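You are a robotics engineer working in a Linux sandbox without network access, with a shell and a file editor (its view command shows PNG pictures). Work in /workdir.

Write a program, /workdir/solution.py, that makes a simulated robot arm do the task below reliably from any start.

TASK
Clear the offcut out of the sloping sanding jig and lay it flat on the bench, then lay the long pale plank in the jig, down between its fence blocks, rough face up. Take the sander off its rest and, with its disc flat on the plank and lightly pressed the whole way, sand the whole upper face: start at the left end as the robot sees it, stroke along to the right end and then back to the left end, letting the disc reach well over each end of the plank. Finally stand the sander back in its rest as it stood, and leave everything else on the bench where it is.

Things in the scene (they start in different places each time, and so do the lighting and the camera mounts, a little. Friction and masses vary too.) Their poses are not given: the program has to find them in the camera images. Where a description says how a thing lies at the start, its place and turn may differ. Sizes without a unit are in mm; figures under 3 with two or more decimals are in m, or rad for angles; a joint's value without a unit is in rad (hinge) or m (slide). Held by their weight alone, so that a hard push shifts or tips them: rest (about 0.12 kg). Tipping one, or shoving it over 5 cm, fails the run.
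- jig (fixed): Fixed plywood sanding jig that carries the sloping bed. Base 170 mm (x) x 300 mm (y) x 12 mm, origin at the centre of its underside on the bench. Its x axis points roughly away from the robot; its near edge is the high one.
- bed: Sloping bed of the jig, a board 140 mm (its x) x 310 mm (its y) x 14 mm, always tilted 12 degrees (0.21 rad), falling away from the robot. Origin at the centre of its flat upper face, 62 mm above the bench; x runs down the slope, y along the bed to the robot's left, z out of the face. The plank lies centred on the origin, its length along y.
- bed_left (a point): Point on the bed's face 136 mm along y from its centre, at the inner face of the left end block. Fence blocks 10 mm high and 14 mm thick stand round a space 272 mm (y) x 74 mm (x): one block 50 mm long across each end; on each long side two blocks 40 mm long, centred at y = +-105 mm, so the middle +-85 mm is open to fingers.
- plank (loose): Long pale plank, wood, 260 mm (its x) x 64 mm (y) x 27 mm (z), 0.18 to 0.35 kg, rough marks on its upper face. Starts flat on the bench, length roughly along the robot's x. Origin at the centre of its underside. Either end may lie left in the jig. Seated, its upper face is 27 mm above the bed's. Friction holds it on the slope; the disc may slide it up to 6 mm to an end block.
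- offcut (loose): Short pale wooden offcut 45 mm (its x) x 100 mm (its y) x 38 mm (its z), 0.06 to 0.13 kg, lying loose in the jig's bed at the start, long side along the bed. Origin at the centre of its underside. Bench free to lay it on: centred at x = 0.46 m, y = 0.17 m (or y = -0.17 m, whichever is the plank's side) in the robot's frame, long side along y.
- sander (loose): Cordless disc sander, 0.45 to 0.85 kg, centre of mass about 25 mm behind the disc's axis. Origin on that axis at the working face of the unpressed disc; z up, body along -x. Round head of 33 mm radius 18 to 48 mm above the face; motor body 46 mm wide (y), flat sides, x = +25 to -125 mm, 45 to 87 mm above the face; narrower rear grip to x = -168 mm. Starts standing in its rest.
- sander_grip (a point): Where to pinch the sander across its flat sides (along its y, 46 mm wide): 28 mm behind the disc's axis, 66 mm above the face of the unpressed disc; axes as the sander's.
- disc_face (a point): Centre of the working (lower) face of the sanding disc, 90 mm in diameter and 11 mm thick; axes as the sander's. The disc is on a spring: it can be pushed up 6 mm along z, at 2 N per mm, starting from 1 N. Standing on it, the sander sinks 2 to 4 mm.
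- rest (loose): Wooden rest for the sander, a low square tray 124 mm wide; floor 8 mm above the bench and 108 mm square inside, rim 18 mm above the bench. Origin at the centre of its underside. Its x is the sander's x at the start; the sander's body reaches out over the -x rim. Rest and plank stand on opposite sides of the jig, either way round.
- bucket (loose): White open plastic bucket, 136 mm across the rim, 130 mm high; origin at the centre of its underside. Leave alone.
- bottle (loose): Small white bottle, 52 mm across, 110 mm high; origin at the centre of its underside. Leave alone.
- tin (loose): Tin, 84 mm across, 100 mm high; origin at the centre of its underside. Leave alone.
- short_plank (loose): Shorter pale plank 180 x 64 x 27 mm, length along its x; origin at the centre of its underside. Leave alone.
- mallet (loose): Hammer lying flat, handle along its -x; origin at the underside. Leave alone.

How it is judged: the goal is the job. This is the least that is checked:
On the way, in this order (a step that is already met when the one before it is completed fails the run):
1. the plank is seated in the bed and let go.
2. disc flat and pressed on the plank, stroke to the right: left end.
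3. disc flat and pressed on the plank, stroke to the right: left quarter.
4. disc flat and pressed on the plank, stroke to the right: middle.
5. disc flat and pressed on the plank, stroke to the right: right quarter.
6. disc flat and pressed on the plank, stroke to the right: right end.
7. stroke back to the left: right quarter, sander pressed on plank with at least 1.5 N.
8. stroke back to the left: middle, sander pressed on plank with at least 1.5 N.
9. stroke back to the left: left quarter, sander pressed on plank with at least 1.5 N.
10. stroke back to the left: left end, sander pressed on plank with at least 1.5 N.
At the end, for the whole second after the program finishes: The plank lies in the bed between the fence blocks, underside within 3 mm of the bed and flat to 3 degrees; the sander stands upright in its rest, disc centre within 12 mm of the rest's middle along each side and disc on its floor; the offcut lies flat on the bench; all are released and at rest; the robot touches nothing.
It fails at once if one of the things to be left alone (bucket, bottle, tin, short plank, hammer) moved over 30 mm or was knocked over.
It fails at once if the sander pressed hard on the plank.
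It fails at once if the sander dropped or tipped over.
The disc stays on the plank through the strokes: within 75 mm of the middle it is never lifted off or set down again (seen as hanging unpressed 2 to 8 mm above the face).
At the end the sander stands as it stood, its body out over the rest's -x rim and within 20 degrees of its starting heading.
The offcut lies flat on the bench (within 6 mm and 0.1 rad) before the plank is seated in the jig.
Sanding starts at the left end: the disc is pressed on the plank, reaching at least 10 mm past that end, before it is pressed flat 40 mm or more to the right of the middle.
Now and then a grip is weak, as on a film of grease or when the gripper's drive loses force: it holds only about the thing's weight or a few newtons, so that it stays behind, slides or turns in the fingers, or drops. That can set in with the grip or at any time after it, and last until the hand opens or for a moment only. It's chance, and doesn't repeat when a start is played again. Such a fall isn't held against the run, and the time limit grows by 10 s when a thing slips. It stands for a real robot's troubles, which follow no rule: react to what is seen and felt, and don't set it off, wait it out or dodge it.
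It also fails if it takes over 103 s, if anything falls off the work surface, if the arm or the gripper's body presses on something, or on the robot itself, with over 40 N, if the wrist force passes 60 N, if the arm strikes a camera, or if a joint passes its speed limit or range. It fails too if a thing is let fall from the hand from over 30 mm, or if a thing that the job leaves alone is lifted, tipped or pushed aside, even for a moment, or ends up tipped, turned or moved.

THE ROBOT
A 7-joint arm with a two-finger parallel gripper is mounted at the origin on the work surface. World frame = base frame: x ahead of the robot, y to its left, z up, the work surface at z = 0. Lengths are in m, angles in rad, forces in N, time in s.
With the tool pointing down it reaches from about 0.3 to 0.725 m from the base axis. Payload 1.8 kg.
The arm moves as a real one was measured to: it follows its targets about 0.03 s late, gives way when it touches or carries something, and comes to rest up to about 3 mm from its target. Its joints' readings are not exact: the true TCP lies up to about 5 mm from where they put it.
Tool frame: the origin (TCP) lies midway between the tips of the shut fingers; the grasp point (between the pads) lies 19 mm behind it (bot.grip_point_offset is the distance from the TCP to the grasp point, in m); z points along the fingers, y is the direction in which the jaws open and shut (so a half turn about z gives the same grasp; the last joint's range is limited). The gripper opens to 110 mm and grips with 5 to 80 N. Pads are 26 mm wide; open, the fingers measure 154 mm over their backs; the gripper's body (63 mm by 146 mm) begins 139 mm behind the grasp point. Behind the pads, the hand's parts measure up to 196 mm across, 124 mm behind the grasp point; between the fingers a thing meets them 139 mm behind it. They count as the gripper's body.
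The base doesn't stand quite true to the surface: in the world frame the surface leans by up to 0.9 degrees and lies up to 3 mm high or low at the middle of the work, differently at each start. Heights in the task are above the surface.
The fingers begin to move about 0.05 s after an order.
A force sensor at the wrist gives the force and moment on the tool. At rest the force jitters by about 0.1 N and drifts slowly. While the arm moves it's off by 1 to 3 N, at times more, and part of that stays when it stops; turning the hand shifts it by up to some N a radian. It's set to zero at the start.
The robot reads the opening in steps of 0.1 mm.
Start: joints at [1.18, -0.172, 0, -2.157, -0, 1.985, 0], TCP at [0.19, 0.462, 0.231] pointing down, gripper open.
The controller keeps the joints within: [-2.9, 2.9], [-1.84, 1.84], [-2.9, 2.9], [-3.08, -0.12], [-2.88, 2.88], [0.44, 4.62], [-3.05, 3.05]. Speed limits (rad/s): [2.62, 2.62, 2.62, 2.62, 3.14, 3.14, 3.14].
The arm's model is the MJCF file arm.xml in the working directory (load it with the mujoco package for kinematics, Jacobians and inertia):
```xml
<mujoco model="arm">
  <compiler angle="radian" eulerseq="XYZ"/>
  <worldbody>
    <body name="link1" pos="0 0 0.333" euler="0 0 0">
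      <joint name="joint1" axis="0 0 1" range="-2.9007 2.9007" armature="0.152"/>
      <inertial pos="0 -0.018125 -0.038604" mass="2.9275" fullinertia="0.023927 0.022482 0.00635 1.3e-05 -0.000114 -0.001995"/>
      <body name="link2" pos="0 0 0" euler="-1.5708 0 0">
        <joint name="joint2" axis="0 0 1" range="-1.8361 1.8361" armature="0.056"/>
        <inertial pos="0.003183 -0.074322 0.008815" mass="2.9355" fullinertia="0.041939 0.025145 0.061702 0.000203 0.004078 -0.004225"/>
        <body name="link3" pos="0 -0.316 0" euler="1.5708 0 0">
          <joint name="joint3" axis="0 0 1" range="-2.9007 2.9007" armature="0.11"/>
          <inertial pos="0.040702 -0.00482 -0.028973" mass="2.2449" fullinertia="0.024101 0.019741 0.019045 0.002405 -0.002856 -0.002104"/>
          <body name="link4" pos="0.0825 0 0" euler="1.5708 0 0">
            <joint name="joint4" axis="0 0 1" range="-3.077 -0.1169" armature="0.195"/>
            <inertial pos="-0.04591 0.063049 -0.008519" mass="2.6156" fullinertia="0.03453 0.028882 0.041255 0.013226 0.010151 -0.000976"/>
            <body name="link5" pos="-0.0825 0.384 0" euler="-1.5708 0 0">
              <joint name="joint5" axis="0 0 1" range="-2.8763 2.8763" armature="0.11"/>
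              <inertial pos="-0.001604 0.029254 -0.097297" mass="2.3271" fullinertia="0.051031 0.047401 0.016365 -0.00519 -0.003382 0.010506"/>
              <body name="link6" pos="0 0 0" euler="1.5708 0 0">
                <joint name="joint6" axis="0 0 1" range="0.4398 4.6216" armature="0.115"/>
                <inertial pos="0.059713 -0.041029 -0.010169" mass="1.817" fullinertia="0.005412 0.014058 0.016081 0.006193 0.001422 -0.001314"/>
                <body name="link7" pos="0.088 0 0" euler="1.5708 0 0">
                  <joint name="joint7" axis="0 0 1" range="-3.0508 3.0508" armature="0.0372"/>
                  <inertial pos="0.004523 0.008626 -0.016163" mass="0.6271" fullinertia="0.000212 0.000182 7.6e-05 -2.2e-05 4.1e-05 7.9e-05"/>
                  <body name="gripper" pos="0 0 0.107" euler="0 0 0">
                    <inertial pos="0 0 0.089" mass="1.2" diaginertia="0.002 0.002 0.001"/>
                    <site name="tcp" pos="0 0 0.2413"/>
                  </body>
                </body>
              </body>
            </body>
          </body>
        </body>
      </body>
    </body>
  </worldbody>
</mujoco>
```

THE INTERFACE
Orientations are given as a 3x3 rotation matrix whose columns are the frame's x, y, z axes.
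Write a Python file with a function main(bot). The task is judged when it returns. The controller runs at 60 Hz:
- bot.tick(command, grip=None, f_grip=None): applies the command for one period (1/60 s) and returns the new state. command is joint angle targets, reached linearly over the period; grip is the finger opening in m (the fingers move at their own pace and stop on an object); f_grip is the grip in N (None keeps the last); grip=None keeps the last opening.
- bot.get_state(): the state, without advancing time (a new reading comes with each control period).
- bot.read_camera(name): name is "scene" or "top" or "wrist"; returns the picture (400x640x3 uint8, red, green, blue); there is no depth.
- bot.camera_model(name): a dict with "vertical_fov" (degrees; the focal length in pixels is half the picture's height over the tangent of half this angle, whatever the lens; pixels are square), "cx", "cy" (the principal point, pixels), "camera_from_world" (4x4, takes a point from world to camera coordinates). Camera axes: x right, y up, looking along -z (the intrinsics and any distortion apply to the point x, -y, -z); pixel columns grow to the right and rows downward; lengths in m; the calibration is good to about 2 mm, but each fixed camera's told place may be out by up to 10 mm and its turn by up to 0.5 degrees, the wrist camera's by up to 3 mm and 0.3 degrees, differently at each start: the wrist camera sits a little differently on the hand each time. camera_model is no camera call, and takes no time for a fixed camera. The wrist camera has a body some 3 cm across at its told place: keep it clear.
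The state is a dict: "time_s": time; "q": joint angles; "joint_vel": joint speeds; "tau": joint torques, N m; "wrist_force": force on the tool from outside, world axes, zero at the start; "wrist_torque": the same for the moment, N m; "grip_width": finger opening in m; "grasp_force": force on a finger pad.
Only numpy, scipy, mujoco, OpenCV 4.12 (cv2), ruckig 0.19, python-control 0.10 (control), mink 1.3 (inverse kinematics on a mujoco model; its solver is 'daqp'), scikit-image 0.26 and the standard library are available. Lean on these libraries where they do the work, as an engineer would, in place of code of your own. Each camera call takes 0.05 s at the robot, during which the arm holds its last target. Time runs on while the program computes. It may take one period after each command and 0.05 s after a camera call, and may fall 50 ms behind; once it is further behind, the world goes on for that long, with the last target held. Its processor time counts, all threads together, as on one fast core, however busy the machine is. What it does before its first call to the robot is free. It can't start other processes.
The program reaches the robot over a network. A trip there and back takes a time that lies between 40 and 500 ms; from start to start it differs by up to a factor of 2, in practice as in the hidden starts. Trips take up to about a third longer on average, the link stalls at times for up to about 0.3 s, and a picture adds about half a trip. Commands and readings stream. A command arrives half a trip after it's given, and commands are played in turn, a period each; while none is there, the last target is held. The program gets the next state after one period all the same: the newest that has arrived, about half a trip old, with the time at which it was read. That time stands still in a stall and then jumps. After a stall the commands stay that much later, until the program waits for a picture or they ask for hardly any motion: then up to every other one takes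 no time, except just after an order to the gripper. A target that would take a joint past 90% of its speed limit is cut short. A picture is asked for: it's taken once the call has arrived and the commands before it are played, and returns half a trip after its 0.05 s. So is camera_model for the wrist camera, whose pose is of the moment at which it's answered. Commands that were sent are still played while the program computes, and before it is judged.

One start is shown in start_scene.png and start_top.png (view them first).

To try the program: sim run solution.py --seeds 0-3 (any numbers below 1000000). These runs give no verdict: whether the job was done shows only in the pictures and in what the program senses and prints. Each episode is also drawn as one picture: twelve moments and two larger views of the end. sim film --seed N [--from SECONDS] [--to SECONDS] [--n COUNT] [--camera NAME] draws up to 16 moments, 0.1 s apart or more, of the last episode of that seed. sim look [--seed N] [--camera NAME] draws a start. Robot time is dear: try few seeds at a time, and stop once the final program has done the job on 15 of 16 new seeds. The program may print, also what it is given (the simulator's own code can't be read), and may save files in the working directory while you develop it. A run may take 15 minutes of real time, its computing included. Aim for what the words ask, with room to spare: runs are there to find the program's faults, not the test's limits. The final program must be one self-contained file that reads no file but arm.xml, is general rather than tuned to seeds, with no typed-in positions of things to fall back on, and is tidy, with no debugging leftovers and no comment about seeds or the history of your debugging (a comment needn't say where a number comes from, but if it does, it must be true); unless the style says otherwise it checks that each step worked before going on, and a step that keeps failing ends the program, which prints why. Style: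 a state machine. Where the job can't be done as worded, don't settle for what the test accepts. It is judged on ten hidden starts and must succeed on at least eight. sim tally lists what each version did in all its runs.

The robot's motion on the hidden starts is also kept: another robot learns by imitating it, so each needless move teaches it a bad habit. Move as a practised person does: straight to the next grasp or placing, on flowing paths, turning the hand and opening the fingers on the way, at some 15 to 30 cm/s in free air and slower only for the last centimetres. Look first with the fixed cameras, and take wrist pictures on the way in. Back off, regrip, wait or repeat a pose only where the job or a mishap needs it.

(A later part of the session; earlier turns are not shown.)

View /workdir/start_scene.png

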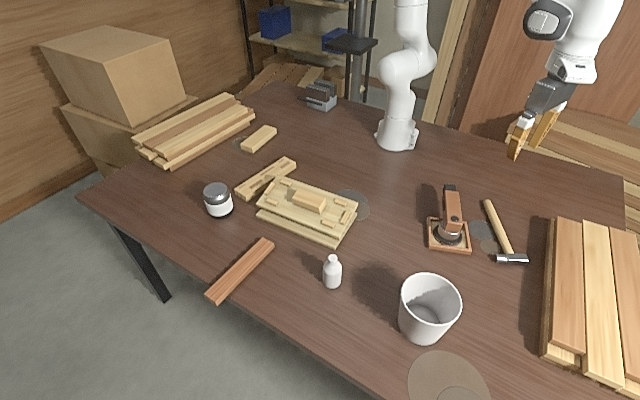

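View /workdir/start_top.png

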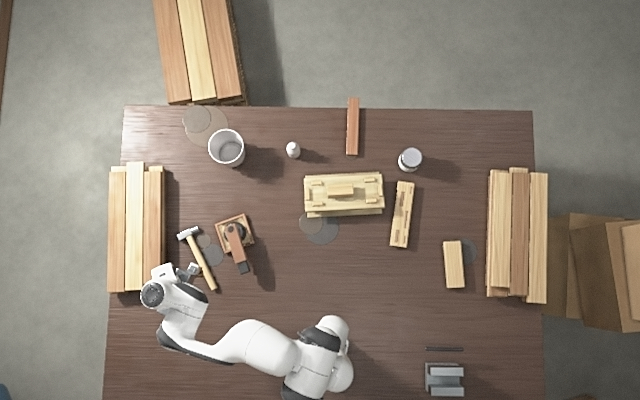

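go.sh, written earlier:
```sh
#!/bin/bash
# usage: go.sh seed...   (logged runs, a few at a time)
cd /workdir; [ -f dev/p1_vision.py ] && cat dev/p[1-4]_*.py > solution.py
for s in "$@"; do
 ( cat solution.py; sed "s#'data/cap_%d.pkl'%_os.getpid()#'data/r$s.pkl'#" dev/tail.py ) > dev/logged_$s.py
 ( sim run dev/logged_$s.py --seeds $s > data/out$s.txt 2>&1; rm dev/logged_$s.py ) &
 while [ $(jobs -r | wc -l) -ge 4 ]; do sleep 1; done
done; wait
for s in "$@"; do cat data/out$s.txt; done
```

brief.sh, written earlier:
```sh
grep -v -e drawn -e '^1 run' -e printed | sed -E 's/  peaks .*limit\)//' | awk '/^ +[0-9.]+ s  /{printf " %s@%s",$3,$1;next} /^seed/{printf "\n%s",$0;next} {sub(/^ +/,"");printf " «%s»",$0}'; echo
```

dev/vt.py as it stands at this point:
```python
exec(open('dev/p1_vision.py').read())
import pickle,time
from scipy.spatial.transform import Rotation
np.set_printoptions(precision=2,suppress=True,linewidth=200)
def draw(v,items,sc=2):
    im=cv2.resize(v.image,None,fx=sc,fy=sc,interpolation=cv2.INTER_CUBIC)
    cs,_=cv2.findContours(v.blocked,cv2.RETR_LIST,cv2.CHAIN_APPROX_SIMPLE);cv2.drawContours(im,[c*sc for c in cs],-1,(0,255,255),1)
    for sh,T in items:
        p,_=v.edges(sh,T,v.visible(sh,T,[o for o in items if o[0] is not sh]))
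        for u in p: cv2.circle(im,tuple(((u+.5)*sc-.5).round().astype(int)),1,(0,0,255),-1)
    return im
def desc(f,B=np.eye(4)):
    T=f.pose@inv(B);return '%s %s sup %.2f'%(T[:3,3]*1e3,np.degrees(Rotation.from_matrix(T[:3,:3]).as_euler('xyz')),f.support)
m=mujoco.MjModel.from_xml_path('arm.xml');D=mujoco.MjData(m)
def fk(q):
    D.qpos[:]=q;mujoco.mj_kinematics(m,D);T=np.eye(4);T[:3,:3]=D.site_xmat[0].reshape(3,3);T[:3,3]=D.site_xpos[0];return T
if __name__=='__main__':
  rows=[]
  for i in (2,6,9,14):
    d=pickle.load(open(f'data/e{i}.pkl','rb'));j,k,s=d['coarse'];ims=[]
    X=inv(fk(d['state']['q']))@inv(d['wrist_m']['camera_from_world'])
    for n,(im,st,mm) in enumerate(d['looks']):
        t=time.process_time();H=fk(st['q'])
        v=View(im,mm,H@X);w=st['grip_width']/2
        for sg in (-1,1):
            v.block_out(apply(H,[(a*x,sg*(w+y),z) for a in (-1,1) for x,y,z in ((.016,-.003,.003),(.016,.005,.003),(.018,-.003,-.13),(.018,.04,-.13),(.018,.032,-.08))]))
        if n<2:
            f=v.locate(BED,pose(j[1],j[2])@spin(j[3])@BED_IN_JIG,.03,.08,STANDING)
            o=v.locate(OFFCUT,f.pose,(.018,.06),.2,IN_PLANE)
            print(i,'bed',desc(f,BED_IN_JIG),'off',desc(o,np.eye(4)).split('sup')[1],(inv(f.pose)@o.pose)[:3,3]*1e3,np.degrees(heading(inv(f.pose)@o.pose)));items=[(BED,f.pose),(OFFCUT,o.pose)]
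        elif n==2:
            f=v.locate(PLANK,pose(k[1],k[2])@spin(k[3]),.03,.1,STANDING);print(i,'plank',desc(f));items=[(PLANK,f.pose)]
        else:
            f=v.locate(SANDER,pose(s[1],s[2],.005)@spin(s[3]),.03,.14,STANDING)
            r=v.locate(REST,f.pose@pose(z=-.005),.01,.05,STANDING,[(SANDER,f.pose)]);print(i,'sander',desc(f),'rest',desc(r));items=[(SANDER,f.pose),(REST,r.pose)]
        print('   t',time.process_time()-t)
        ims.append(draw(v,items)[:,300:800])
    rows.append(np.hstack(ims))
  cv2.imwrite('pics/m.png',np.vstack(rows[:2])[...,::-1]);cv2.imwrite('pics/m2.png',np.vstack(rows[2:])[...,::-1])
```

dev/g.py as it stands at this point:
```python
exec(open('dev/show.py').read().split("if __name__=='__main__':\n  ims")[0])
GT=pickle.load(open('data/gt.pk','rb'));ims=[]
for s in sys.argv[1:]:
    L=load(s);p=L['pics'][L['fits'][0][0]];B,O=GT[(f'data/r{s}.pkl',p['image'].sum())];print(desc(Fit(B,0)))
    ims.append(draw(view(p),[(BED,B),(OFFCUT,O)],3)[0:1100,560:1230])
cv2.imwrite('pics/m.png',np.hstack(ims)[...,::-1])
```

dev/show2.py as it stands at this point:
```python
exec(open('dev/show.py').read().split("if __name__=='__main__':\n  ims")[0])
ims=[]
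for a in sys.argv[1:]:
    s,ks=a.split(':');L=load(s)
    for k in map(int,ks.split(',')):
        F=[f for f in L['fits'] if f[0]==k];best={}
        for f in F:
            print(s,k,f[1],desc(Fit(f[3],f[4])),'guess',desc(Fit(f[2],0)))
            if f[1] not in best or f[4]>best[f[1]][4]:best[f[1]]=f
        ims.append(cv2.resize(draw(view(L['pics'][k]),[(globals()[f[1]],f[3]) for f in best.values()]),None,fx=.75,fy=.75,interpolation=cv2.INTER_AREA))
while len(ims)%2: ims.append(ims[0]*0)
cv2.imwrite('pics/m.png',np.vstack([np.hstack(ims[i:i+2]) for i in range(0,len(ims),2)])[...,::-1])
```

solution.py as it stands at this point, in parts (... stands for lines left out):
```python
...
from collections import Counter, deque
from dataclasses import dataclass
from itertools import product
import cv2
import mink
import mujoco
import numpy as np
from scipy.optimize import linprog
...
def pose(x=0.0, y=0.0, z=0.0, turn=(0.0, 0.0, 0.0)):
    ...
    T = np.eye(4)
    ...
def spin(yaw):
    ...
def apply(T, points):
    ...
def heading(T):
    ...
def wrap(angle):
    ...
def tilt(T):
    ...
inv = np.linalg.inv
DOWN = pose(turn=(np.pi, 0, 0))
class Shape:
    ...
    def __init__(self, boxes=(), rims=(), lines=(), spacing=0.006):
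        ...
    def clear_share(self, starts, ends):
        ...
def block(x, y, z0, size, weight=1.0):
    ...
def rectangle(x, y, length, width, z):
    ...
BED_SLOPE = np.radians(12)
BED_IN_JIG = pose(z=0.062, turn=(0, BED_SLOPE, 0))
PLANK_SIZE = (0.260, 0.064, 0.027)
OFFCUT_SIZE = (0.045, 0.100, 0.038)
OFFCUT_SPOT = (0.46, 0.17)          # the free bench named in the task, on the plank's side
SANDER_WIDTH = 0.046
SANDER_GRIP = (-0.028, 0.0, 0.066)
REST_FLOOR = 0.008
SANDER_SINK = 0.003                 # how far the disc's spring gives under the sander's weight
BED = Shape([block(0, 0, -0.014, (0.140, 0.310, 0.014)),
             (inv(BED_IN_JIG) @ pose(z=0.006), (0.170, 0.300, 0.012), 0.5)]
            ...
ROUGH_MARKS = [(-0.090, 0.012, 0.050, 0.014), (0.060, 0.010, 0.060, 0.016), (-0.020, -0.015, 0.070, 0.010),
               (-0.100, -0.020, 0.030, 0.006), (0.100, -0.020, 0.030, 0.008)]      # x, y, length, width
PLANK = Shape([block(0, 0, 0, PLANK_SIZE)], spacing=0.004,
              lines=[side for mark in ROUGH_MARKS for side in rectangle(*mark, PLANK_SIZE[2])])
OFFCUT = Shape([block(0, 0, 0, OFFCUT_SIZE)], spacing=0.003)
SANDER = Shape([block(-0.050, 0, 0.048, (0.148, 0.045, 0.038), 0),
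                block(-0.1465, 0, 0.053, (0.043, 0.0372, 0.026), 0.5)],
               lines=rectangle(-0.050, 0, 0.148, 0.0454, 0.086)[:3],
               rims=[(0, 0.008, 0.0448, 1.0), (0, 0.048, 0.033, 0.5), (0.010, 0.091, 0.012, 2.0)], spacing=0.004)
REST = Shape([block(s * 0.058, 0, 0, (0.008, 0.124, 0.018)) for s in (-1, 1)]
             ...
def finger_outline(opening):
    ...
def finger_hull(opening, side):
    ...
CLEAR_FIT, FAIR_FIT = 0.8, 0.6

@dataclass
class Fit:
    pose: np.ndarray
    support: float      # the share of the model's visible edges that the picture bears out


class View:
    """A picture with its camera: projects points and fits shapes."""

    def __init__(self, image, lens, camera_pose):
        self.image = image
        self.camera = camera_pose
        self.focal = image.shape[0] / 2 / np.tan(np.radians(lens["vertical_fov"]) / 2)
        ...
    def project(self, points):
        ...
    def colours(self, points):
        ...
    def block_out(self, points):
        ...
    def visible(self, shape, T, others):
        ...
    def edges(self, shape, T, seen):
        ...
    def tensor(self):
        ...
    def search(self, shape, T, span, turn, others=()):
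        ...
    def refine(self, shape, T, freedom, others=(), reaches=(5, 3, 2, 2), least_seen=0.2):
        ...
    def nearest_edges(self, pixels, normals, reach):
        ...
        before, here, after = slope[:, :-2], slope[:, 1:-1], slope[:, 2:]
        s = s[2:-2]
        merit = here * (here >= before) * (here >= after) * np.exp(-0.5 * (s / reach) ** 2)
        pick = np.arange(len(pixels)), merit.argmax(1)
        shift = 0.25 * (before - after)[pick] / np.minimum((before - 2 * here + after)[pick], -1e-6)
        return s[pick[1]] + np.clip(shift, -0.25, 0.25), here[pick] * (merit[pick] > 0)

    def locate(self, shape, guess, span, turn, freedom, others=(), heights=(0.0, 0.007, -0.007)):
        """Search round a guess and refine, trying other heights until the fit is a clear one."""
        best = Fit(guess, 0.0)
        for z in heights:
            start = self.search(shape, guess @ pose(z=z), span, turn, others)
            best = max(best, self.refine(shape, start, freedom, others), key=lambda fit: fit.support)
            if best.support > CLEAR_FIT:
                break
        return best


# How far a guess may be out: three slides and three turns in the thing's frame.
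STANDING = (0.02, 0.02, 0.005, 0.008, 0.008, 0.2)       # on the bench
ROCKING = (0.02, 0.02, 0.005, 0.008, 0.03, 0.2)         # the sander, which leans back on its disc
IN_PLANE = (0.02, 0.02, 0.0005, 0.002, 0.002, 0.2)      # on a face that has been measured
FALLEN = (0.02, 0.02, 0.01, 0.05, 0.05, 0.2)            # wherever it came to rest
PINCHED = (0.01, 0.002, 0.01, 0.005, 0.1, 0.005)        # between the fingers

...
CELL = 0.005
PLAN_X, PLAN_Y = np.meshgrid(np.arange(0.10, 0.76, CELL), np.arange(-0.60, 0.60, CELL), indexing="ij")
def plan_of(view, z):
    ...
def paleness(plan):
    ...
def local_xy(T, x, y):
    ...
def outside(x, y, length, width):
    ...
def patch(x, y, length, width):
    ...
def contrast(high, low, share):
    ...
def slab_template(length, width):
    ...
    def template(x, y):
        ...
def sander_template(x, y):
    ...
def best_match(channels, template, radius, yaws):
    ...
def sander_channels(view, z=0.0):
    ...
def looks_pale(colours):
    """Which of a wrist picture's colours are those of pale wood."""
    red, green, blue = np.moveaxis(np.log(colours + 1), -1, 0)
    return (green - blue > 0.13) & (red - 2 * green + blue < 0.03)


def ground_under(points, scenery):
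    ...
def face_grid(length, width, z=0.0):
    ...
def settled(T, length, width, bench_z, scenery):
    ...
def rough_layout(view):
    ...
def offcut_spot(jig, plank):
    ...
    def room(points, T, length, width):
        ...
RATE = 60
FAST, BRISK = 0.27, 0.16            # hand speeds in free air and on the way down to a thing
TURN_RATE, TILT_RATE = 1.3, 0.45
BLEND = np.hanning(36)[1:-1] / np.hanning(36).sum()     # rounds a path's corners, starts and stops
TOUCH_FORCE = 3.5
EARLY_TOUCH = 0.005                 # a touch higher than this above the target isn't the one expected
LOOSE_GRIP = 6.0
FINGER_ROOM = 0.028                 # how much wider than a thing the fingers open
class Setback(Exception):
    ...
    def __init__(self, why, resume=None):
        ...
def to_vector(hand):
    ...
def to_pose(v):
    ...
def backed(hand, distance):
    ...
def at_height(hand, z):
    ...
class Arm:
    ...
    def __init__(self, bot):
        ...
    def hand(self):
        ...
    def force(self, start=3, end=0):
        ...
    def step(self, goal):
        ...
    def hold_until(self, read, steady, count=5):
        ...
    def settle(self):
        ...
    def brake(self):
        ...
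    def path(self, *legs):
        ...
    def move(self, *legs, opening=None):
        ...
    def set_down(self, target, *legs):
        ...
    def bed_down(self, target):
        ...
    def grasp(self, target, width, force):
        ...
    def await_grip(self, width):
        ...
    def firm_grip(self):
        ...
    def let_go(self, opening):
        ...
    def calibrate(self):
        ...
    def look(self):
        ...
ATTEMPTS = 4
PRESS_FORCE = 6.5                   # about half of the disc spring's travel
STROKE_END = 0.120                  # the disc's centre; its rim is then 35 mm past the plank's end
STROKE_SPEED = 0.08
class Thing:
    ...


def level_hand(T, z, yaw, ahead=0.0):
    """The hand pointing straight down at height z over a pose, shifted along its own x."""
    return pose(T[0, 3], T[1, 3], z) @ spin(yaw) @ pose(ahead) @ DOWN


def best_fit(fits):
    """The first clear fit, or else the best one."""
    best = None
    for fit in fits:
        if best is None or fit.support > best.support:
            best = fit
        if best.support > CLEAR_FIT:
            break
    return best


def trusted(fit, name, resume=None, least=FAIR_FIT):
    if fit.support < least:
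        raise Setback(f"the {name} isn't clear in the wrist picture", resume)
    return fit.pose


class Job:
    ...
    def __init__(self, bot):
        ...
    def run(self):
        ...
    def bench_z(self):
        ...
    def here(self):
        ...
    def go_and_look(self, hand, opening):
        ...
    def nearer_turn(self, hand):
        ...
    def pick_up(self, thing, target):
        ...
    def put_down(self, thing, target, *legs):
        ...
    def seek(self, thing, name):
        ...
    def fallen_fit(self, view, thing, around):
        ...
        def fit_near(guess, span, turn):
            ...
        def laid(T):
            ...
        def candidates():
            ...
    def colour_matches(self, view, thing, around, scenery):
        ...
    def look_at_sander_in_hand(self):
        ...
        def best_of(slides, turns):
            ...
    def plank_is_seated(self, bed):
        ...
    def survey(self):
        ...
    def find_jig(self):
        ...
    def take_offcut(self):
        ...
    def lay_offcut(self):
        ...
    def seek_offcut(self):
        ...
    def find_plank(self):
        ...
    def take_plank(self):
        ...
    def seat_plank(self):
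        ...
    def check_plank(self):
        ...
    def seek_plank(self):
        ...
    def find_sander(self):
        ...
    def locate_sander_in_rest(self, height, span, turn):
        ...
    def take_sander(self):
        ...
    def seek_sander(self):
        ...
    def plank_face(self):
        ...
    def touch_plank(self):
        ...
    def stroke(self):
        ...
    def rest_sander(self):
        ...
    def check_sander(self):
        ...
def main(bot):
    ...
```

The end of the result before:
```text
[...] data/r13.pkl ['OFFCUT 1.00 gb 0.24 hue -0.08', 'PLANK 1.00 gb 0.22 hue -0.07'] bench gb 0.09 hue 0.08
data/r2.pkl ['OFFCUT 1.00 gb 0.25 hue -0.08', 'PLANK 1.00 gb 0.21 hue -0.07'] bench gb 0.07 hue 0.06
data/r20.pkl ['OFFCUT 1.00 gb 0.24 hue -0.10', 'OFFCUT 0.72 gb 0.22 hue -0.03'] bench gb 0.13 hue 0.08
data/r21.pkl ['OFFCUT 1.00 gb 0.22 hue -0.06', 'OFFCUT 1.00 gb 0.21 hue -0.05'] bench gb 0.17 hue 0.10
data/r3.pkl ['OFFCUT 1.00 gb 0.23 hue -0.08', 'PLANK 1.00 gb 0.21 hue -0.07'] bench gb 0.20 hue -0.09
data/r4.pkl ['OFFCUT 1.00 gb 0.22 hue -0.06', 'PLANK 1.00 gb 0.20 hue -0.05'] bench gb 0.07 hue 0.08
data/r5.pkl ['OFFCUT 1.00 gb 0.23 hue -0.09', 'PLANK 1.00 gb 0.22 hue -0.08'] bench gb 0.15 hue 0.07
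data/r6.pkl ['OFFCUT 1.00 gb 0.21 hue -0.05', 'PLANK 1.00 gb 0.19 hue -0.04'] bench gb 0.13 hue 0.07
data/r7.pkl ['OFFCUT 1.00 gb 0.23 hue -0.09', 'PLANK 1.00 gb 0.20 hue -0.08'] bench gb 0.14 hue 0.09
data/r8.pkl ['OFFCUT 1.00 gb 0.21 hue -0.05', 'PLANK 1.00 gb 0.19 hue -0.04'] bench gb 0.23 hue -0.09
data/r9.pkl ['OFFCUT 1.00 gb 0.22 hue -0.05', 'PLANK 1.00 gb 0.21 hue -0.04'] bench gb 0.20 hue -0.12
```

```bash
cd /workdir; python - <<'E'
s=open('dev/p1_vision.py').read()
a=s.index('    def locate(');b=s.index('# How far a guess')
s=s[:a]+'''    def locate(self, shape, guess, span, turn, freedom, others=(), heights=(0.0, 0.007, -0.007)):
        """Search round a guess and refine, at other heights too and round the best so far, until the fit is clear."""
        def attempt(T, span, turn):
            return self.refine(shape, self.search(shape, T, span, turn, others), freedom, others)

        rough = best_fit(attempt(guess @ pose(z=z), span, turn) for z in heights)
        if rough.support > CLEAR_FIT or len(heights) == 1:
            return rough
        return best_fit([rough] + [attempt(rough.pose @ pose(z=0.6 * z), 0.008, 0.02) for z in heights])


'''+s[b:]
j=open('dev/p4_job.py').read();a=j.index('def best_fit');b=j.index('def trusted')
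s=s.replace('class View:',j[a:b]+'class View:');open('dev/p4_job.py','w').write(j[:a]+j[b:])
open('dev/p1_vision.py','w').write(s)
s=open('dev/p2_plan.py').read();s=s.replace("> 0.13) & (red - 2 * green + blue < 0.03)","> 0.12) & (red - 2 * green + blue < 0.015)");open('dev/p2_plan.py','w').write(s)
E
cat dev/p[1-4]_*.py > solution.py;python dev/bench.py 14
echo "INJECT=[('lay_offcut',0.8,'drop',.25),('seat_plank',1.55,'drop',.25),('touch_plank',0.75,'drop',.25)]" > dev/inj22.py
dev/go.sh 20 21 22 | bash dev/brief.sh
```

```text
[] bed bad 2/224 good sup min 0.75 med 0.85 t 0.106 [('6', 2.1, 0.5, 0.69), ('6', 2.2, 0.8, 0.69)]
[] off bad 0/224 good sup min 0.53 med 0.79 t 0.028 []

seed 20: ran (70.05 s, 4.91 s of it while the program computed) «: {'wrist_N': 12.71, 'joint_speed': 0.51}» survey@0.0 find_jig@0.6 take_offcut@3.7 lay_offcut@5.5 «INJECT ('lay_offcut', 0.05, 'drop', 0.4)» «it slipped out of the fingers» seek_offcut@6.4 take_offcut@7.9 lay_offcut@9.6 «gap -0.009483125483711259» find_plank@13.4 take_plank@15.8 seat_plank@17.4 «INJECT ('seat_plank', 0.05, 'drop', 0.4)» «it slipped out of the fingers» seek_plank@18.3 «seated [-0.1057  0.2981 -0.089 ] [-0.1164 -0.1169 -0.0612 -0.0617]» take_plank@19.7 seat_plank@21.7 «gap 0.000553410183625445» check_plank@25.5 «seated [-0.0004 -0.0053 -0.0019] [-0.0019 -0.0014 -0.0024 -0.0018]» find_sander@27.2 take_sander@29.1 touch_plank@30.8 «INJECT ('touch_plank', 0.05, 'drop', 0.45)» «it slipped out of the fingers» seek_sander@31.9 take_sander@33.4 touch_plank@35.5 «change [ 0.0008  0.0001 -0.0015] -0.007180535547175636 0.8988326848249028» «gap -0.005197213362536396 [ 0.4708  0.1169 -8.0591]» stroke@39.9 «pressed with 5.4 to 7.8 N» rest_sander@46.5 «INJECT ('rest_sander', 0.02, 'drop', 0.5)» «it slipped out of the fingers» seek_sander@47.5 «the sander isn't clear in the wrist picture» seek_sander@51.6 «the sander isn't clear in the wrist picture» seek_sander@57.1 «the sander isn't clear in the wrist picture» seek_sander@62.5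 «the sander isn't clear in the wrist picture» «Stopped: seek_sander failed 4 times, the last time because the sander isn't clear in the wrist picture.»
seed 21: ran (64.93 s, 3.27 s of it while the program computed) «: {'wrist_N': 19.43, 'joint_speed': 0.6}» survey@0.0 find_jig@0.6 take_offcut@3.6 lay_offcut@5.3 «INJECT ('lay_offcut', 1.1, 'drop', 0.25)» «it slipped out of the fingers» seek_offcut@7.2 take_offcut@9.0 lay_offcut@11.1 «gap -0.001292423974080593» find_plank@14.1 take_plank@16.8 seat_plank@18.4 «INJECT ('seat_plank', 1.2, 'drop', 0.25)» «it slipped out of the fingers» seek_plank@20.4 «seated [-0.0526 -0.0304 -0.0032] [-0.0056  0.0047 -0.011  -0.0007]» take_plank@23.6 «the fingers shut to 0 mm, not 64 mm» seek_plank@26.5 «seated [-0.0534 -0.0206 -0.0075] [ 0.0039  0.0151 -0.03   -0.0188]» take_plank@29.7 «the fingers shut to 1 mm, not 64 mm» seek_plank@32.6 «seated [-0.1336  0.082  -0.0947] [-0.0999 -0.0909 -0.0986 -0.0895]» take_plank@35.7 seat_plank@38.3 «gap -0.00035392647619093186» check_plank@41.3 «seated [ 0.0009 -0.0029 -0.0027] [-0.0015 -0.0019 -0.0035 -0.0039]» find_sander@42.9 take_sander@45.4 touch_plank@46.9 «change [-0.0004  0.0002 -0.002 ] -0.008396692565745165 0.9015151515151515» «gap -0.004872072525201297 [-0.5731 -0.2052 -8.1329]» stroke@51.4 «pressed with 5.6 to 7.9 N» rest_sander@58.0 «gap -0.0049147562996859654» check_sander@62.2 «[ 0.0011 -0.0006  0.0033]» done@63.5
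seed 22: ran (49.64 s, 5.06 s of it while the program computed) «: {'wrist_N': 27.24, 'joint_speed': 0.5}» survey@0.0 find_jig@0.6 take_offcut@3.8 lay_offcut@5.8 «INJECT ('lay_offcut', 0.8, 'drop', 0.25)» «it slipped out of the fingers» seek_offcut@7.7 take_offcut@11.4 lay_offcut@13.2 «gap -0.0037936777933994786» find_plank@16.4 take_plank@18.8 seat_plank@20.5 «INJECT ('seat_plank', 1.55, 'drop', 0.25)» «it slipped out of the fingers» seek_plank@22.9 «seated [-0.0453  0.0326  0.0064] [0.01   0.0068 0.0061 0.0029]» take_plank@26.3 «the fingers shut to 0 mm, not 64 mm» seek_plank@29.2 «seated [-0.0462  0.0378  0.0087] [ 0.002  -0.0018  0.0193  0.0155]» take_plank@32.5 «the fingers shut to 0 mm, not 64 mm» seek_plank@35.4 «seated [-0.0459  0.0221  0.0078] [0.0076 0.0036 0.0119 0.0079]» take_plank@38.6 «the fingers shut to 0 mm, not 64 mm» seek_plank@41.7 «seated [-0.0031 -0.006  -0.0015] [ 0.0085 -0.0025 -0.0006 -0.0116]» take_plank@44.9 «the fingers shut to 0 mm, not 64 mm» «Stopped: take_plank failed 4 times, the last time because the fingers shut to 0 mm, not 64 mm.»
```

```bash
cd /workdir; python - <<'E'
import pickle
for s in (20,21,22):
    L=pickle.load(open(f'data/r{s}.pkl','rb'))
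    print(s,[(k,round(p['state']['time_s'],1)) for k,p in enumerate(L['pics']) if 'state' in p])
E
sed -i "s/^            print(s,k,f\[1\].*//; s/^        ims.append(cv2.resize(draw/        for f in best.values():print(s,k,f[1],desc(Fit(f[3],f[4])))\n&/" dev/show2.py
python dev/show2.py 20:3,11,12 21:3,5,6 22:3,6; cp data/r2[012].pkl dev/
```

View /workdir/pics/m.png

```text
20 [(2, 3.7), (3, 7.9), (4, 15.8), (5, 19.7), (6, 27.2), (7, 29.1), (8, 33.4), (9, 38.5), (10, 48.8), (11, 51.6), (12, 54.4), (13, 57.1), (14, 59.9), (15, 62.5), (16, 65.4), (17, 68.1)]
21 [(2, 3.6), (3, 9.0), (4, 16.8), (5, 21.9), (6, 23.6), (7, 28.1), (8, 29.7), (9, 34.2), (10, 35.7), (11, 42.9), (12, 45.4), (13, 50.0), (14, 63.5)]
22 [(2, 3.8), (3, 9.5), (4, 11.4), (5, 18.8), (6, 24.6), (7, 26.3), (8, 30.9), (9, 32.5), (10, 37.0), (11, 38.6), (12, 43.3), (13, 44.9)]
20 3 OFFCUT [576.02 -34.87  61.06] [0.27 9.51 1.09] sup 0.82
20 11 SANDER [ 529.47 -191.35   11.97] [-18.65  -1.98 -27.58] sup 0.39
20 12 SANDER [ 488.85 -228.71   34.69] [  0.05   5.51 -11.99] sup 0.52
21 3 OFFCUT [461.55 166.36   2.92] [-0.51  0.12 -4.07] sup 0.89
21 5 PLANK [552.09  58.42  77.78] [ -8.53   4.5  -96.81] sup 0.59
21 6 PLANK [541.64  18.04  74.45] [ -2.89   1.34 -96.24] sup 0.72
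22 3 OFFCUT [474.94 -96.43   1.33] [ 0.02 -0.    3.08] sup 0.72
22 6 PLANK [691.55 -87.57   8.45] [10.27 -0.9  98.36] sup 0.80
```

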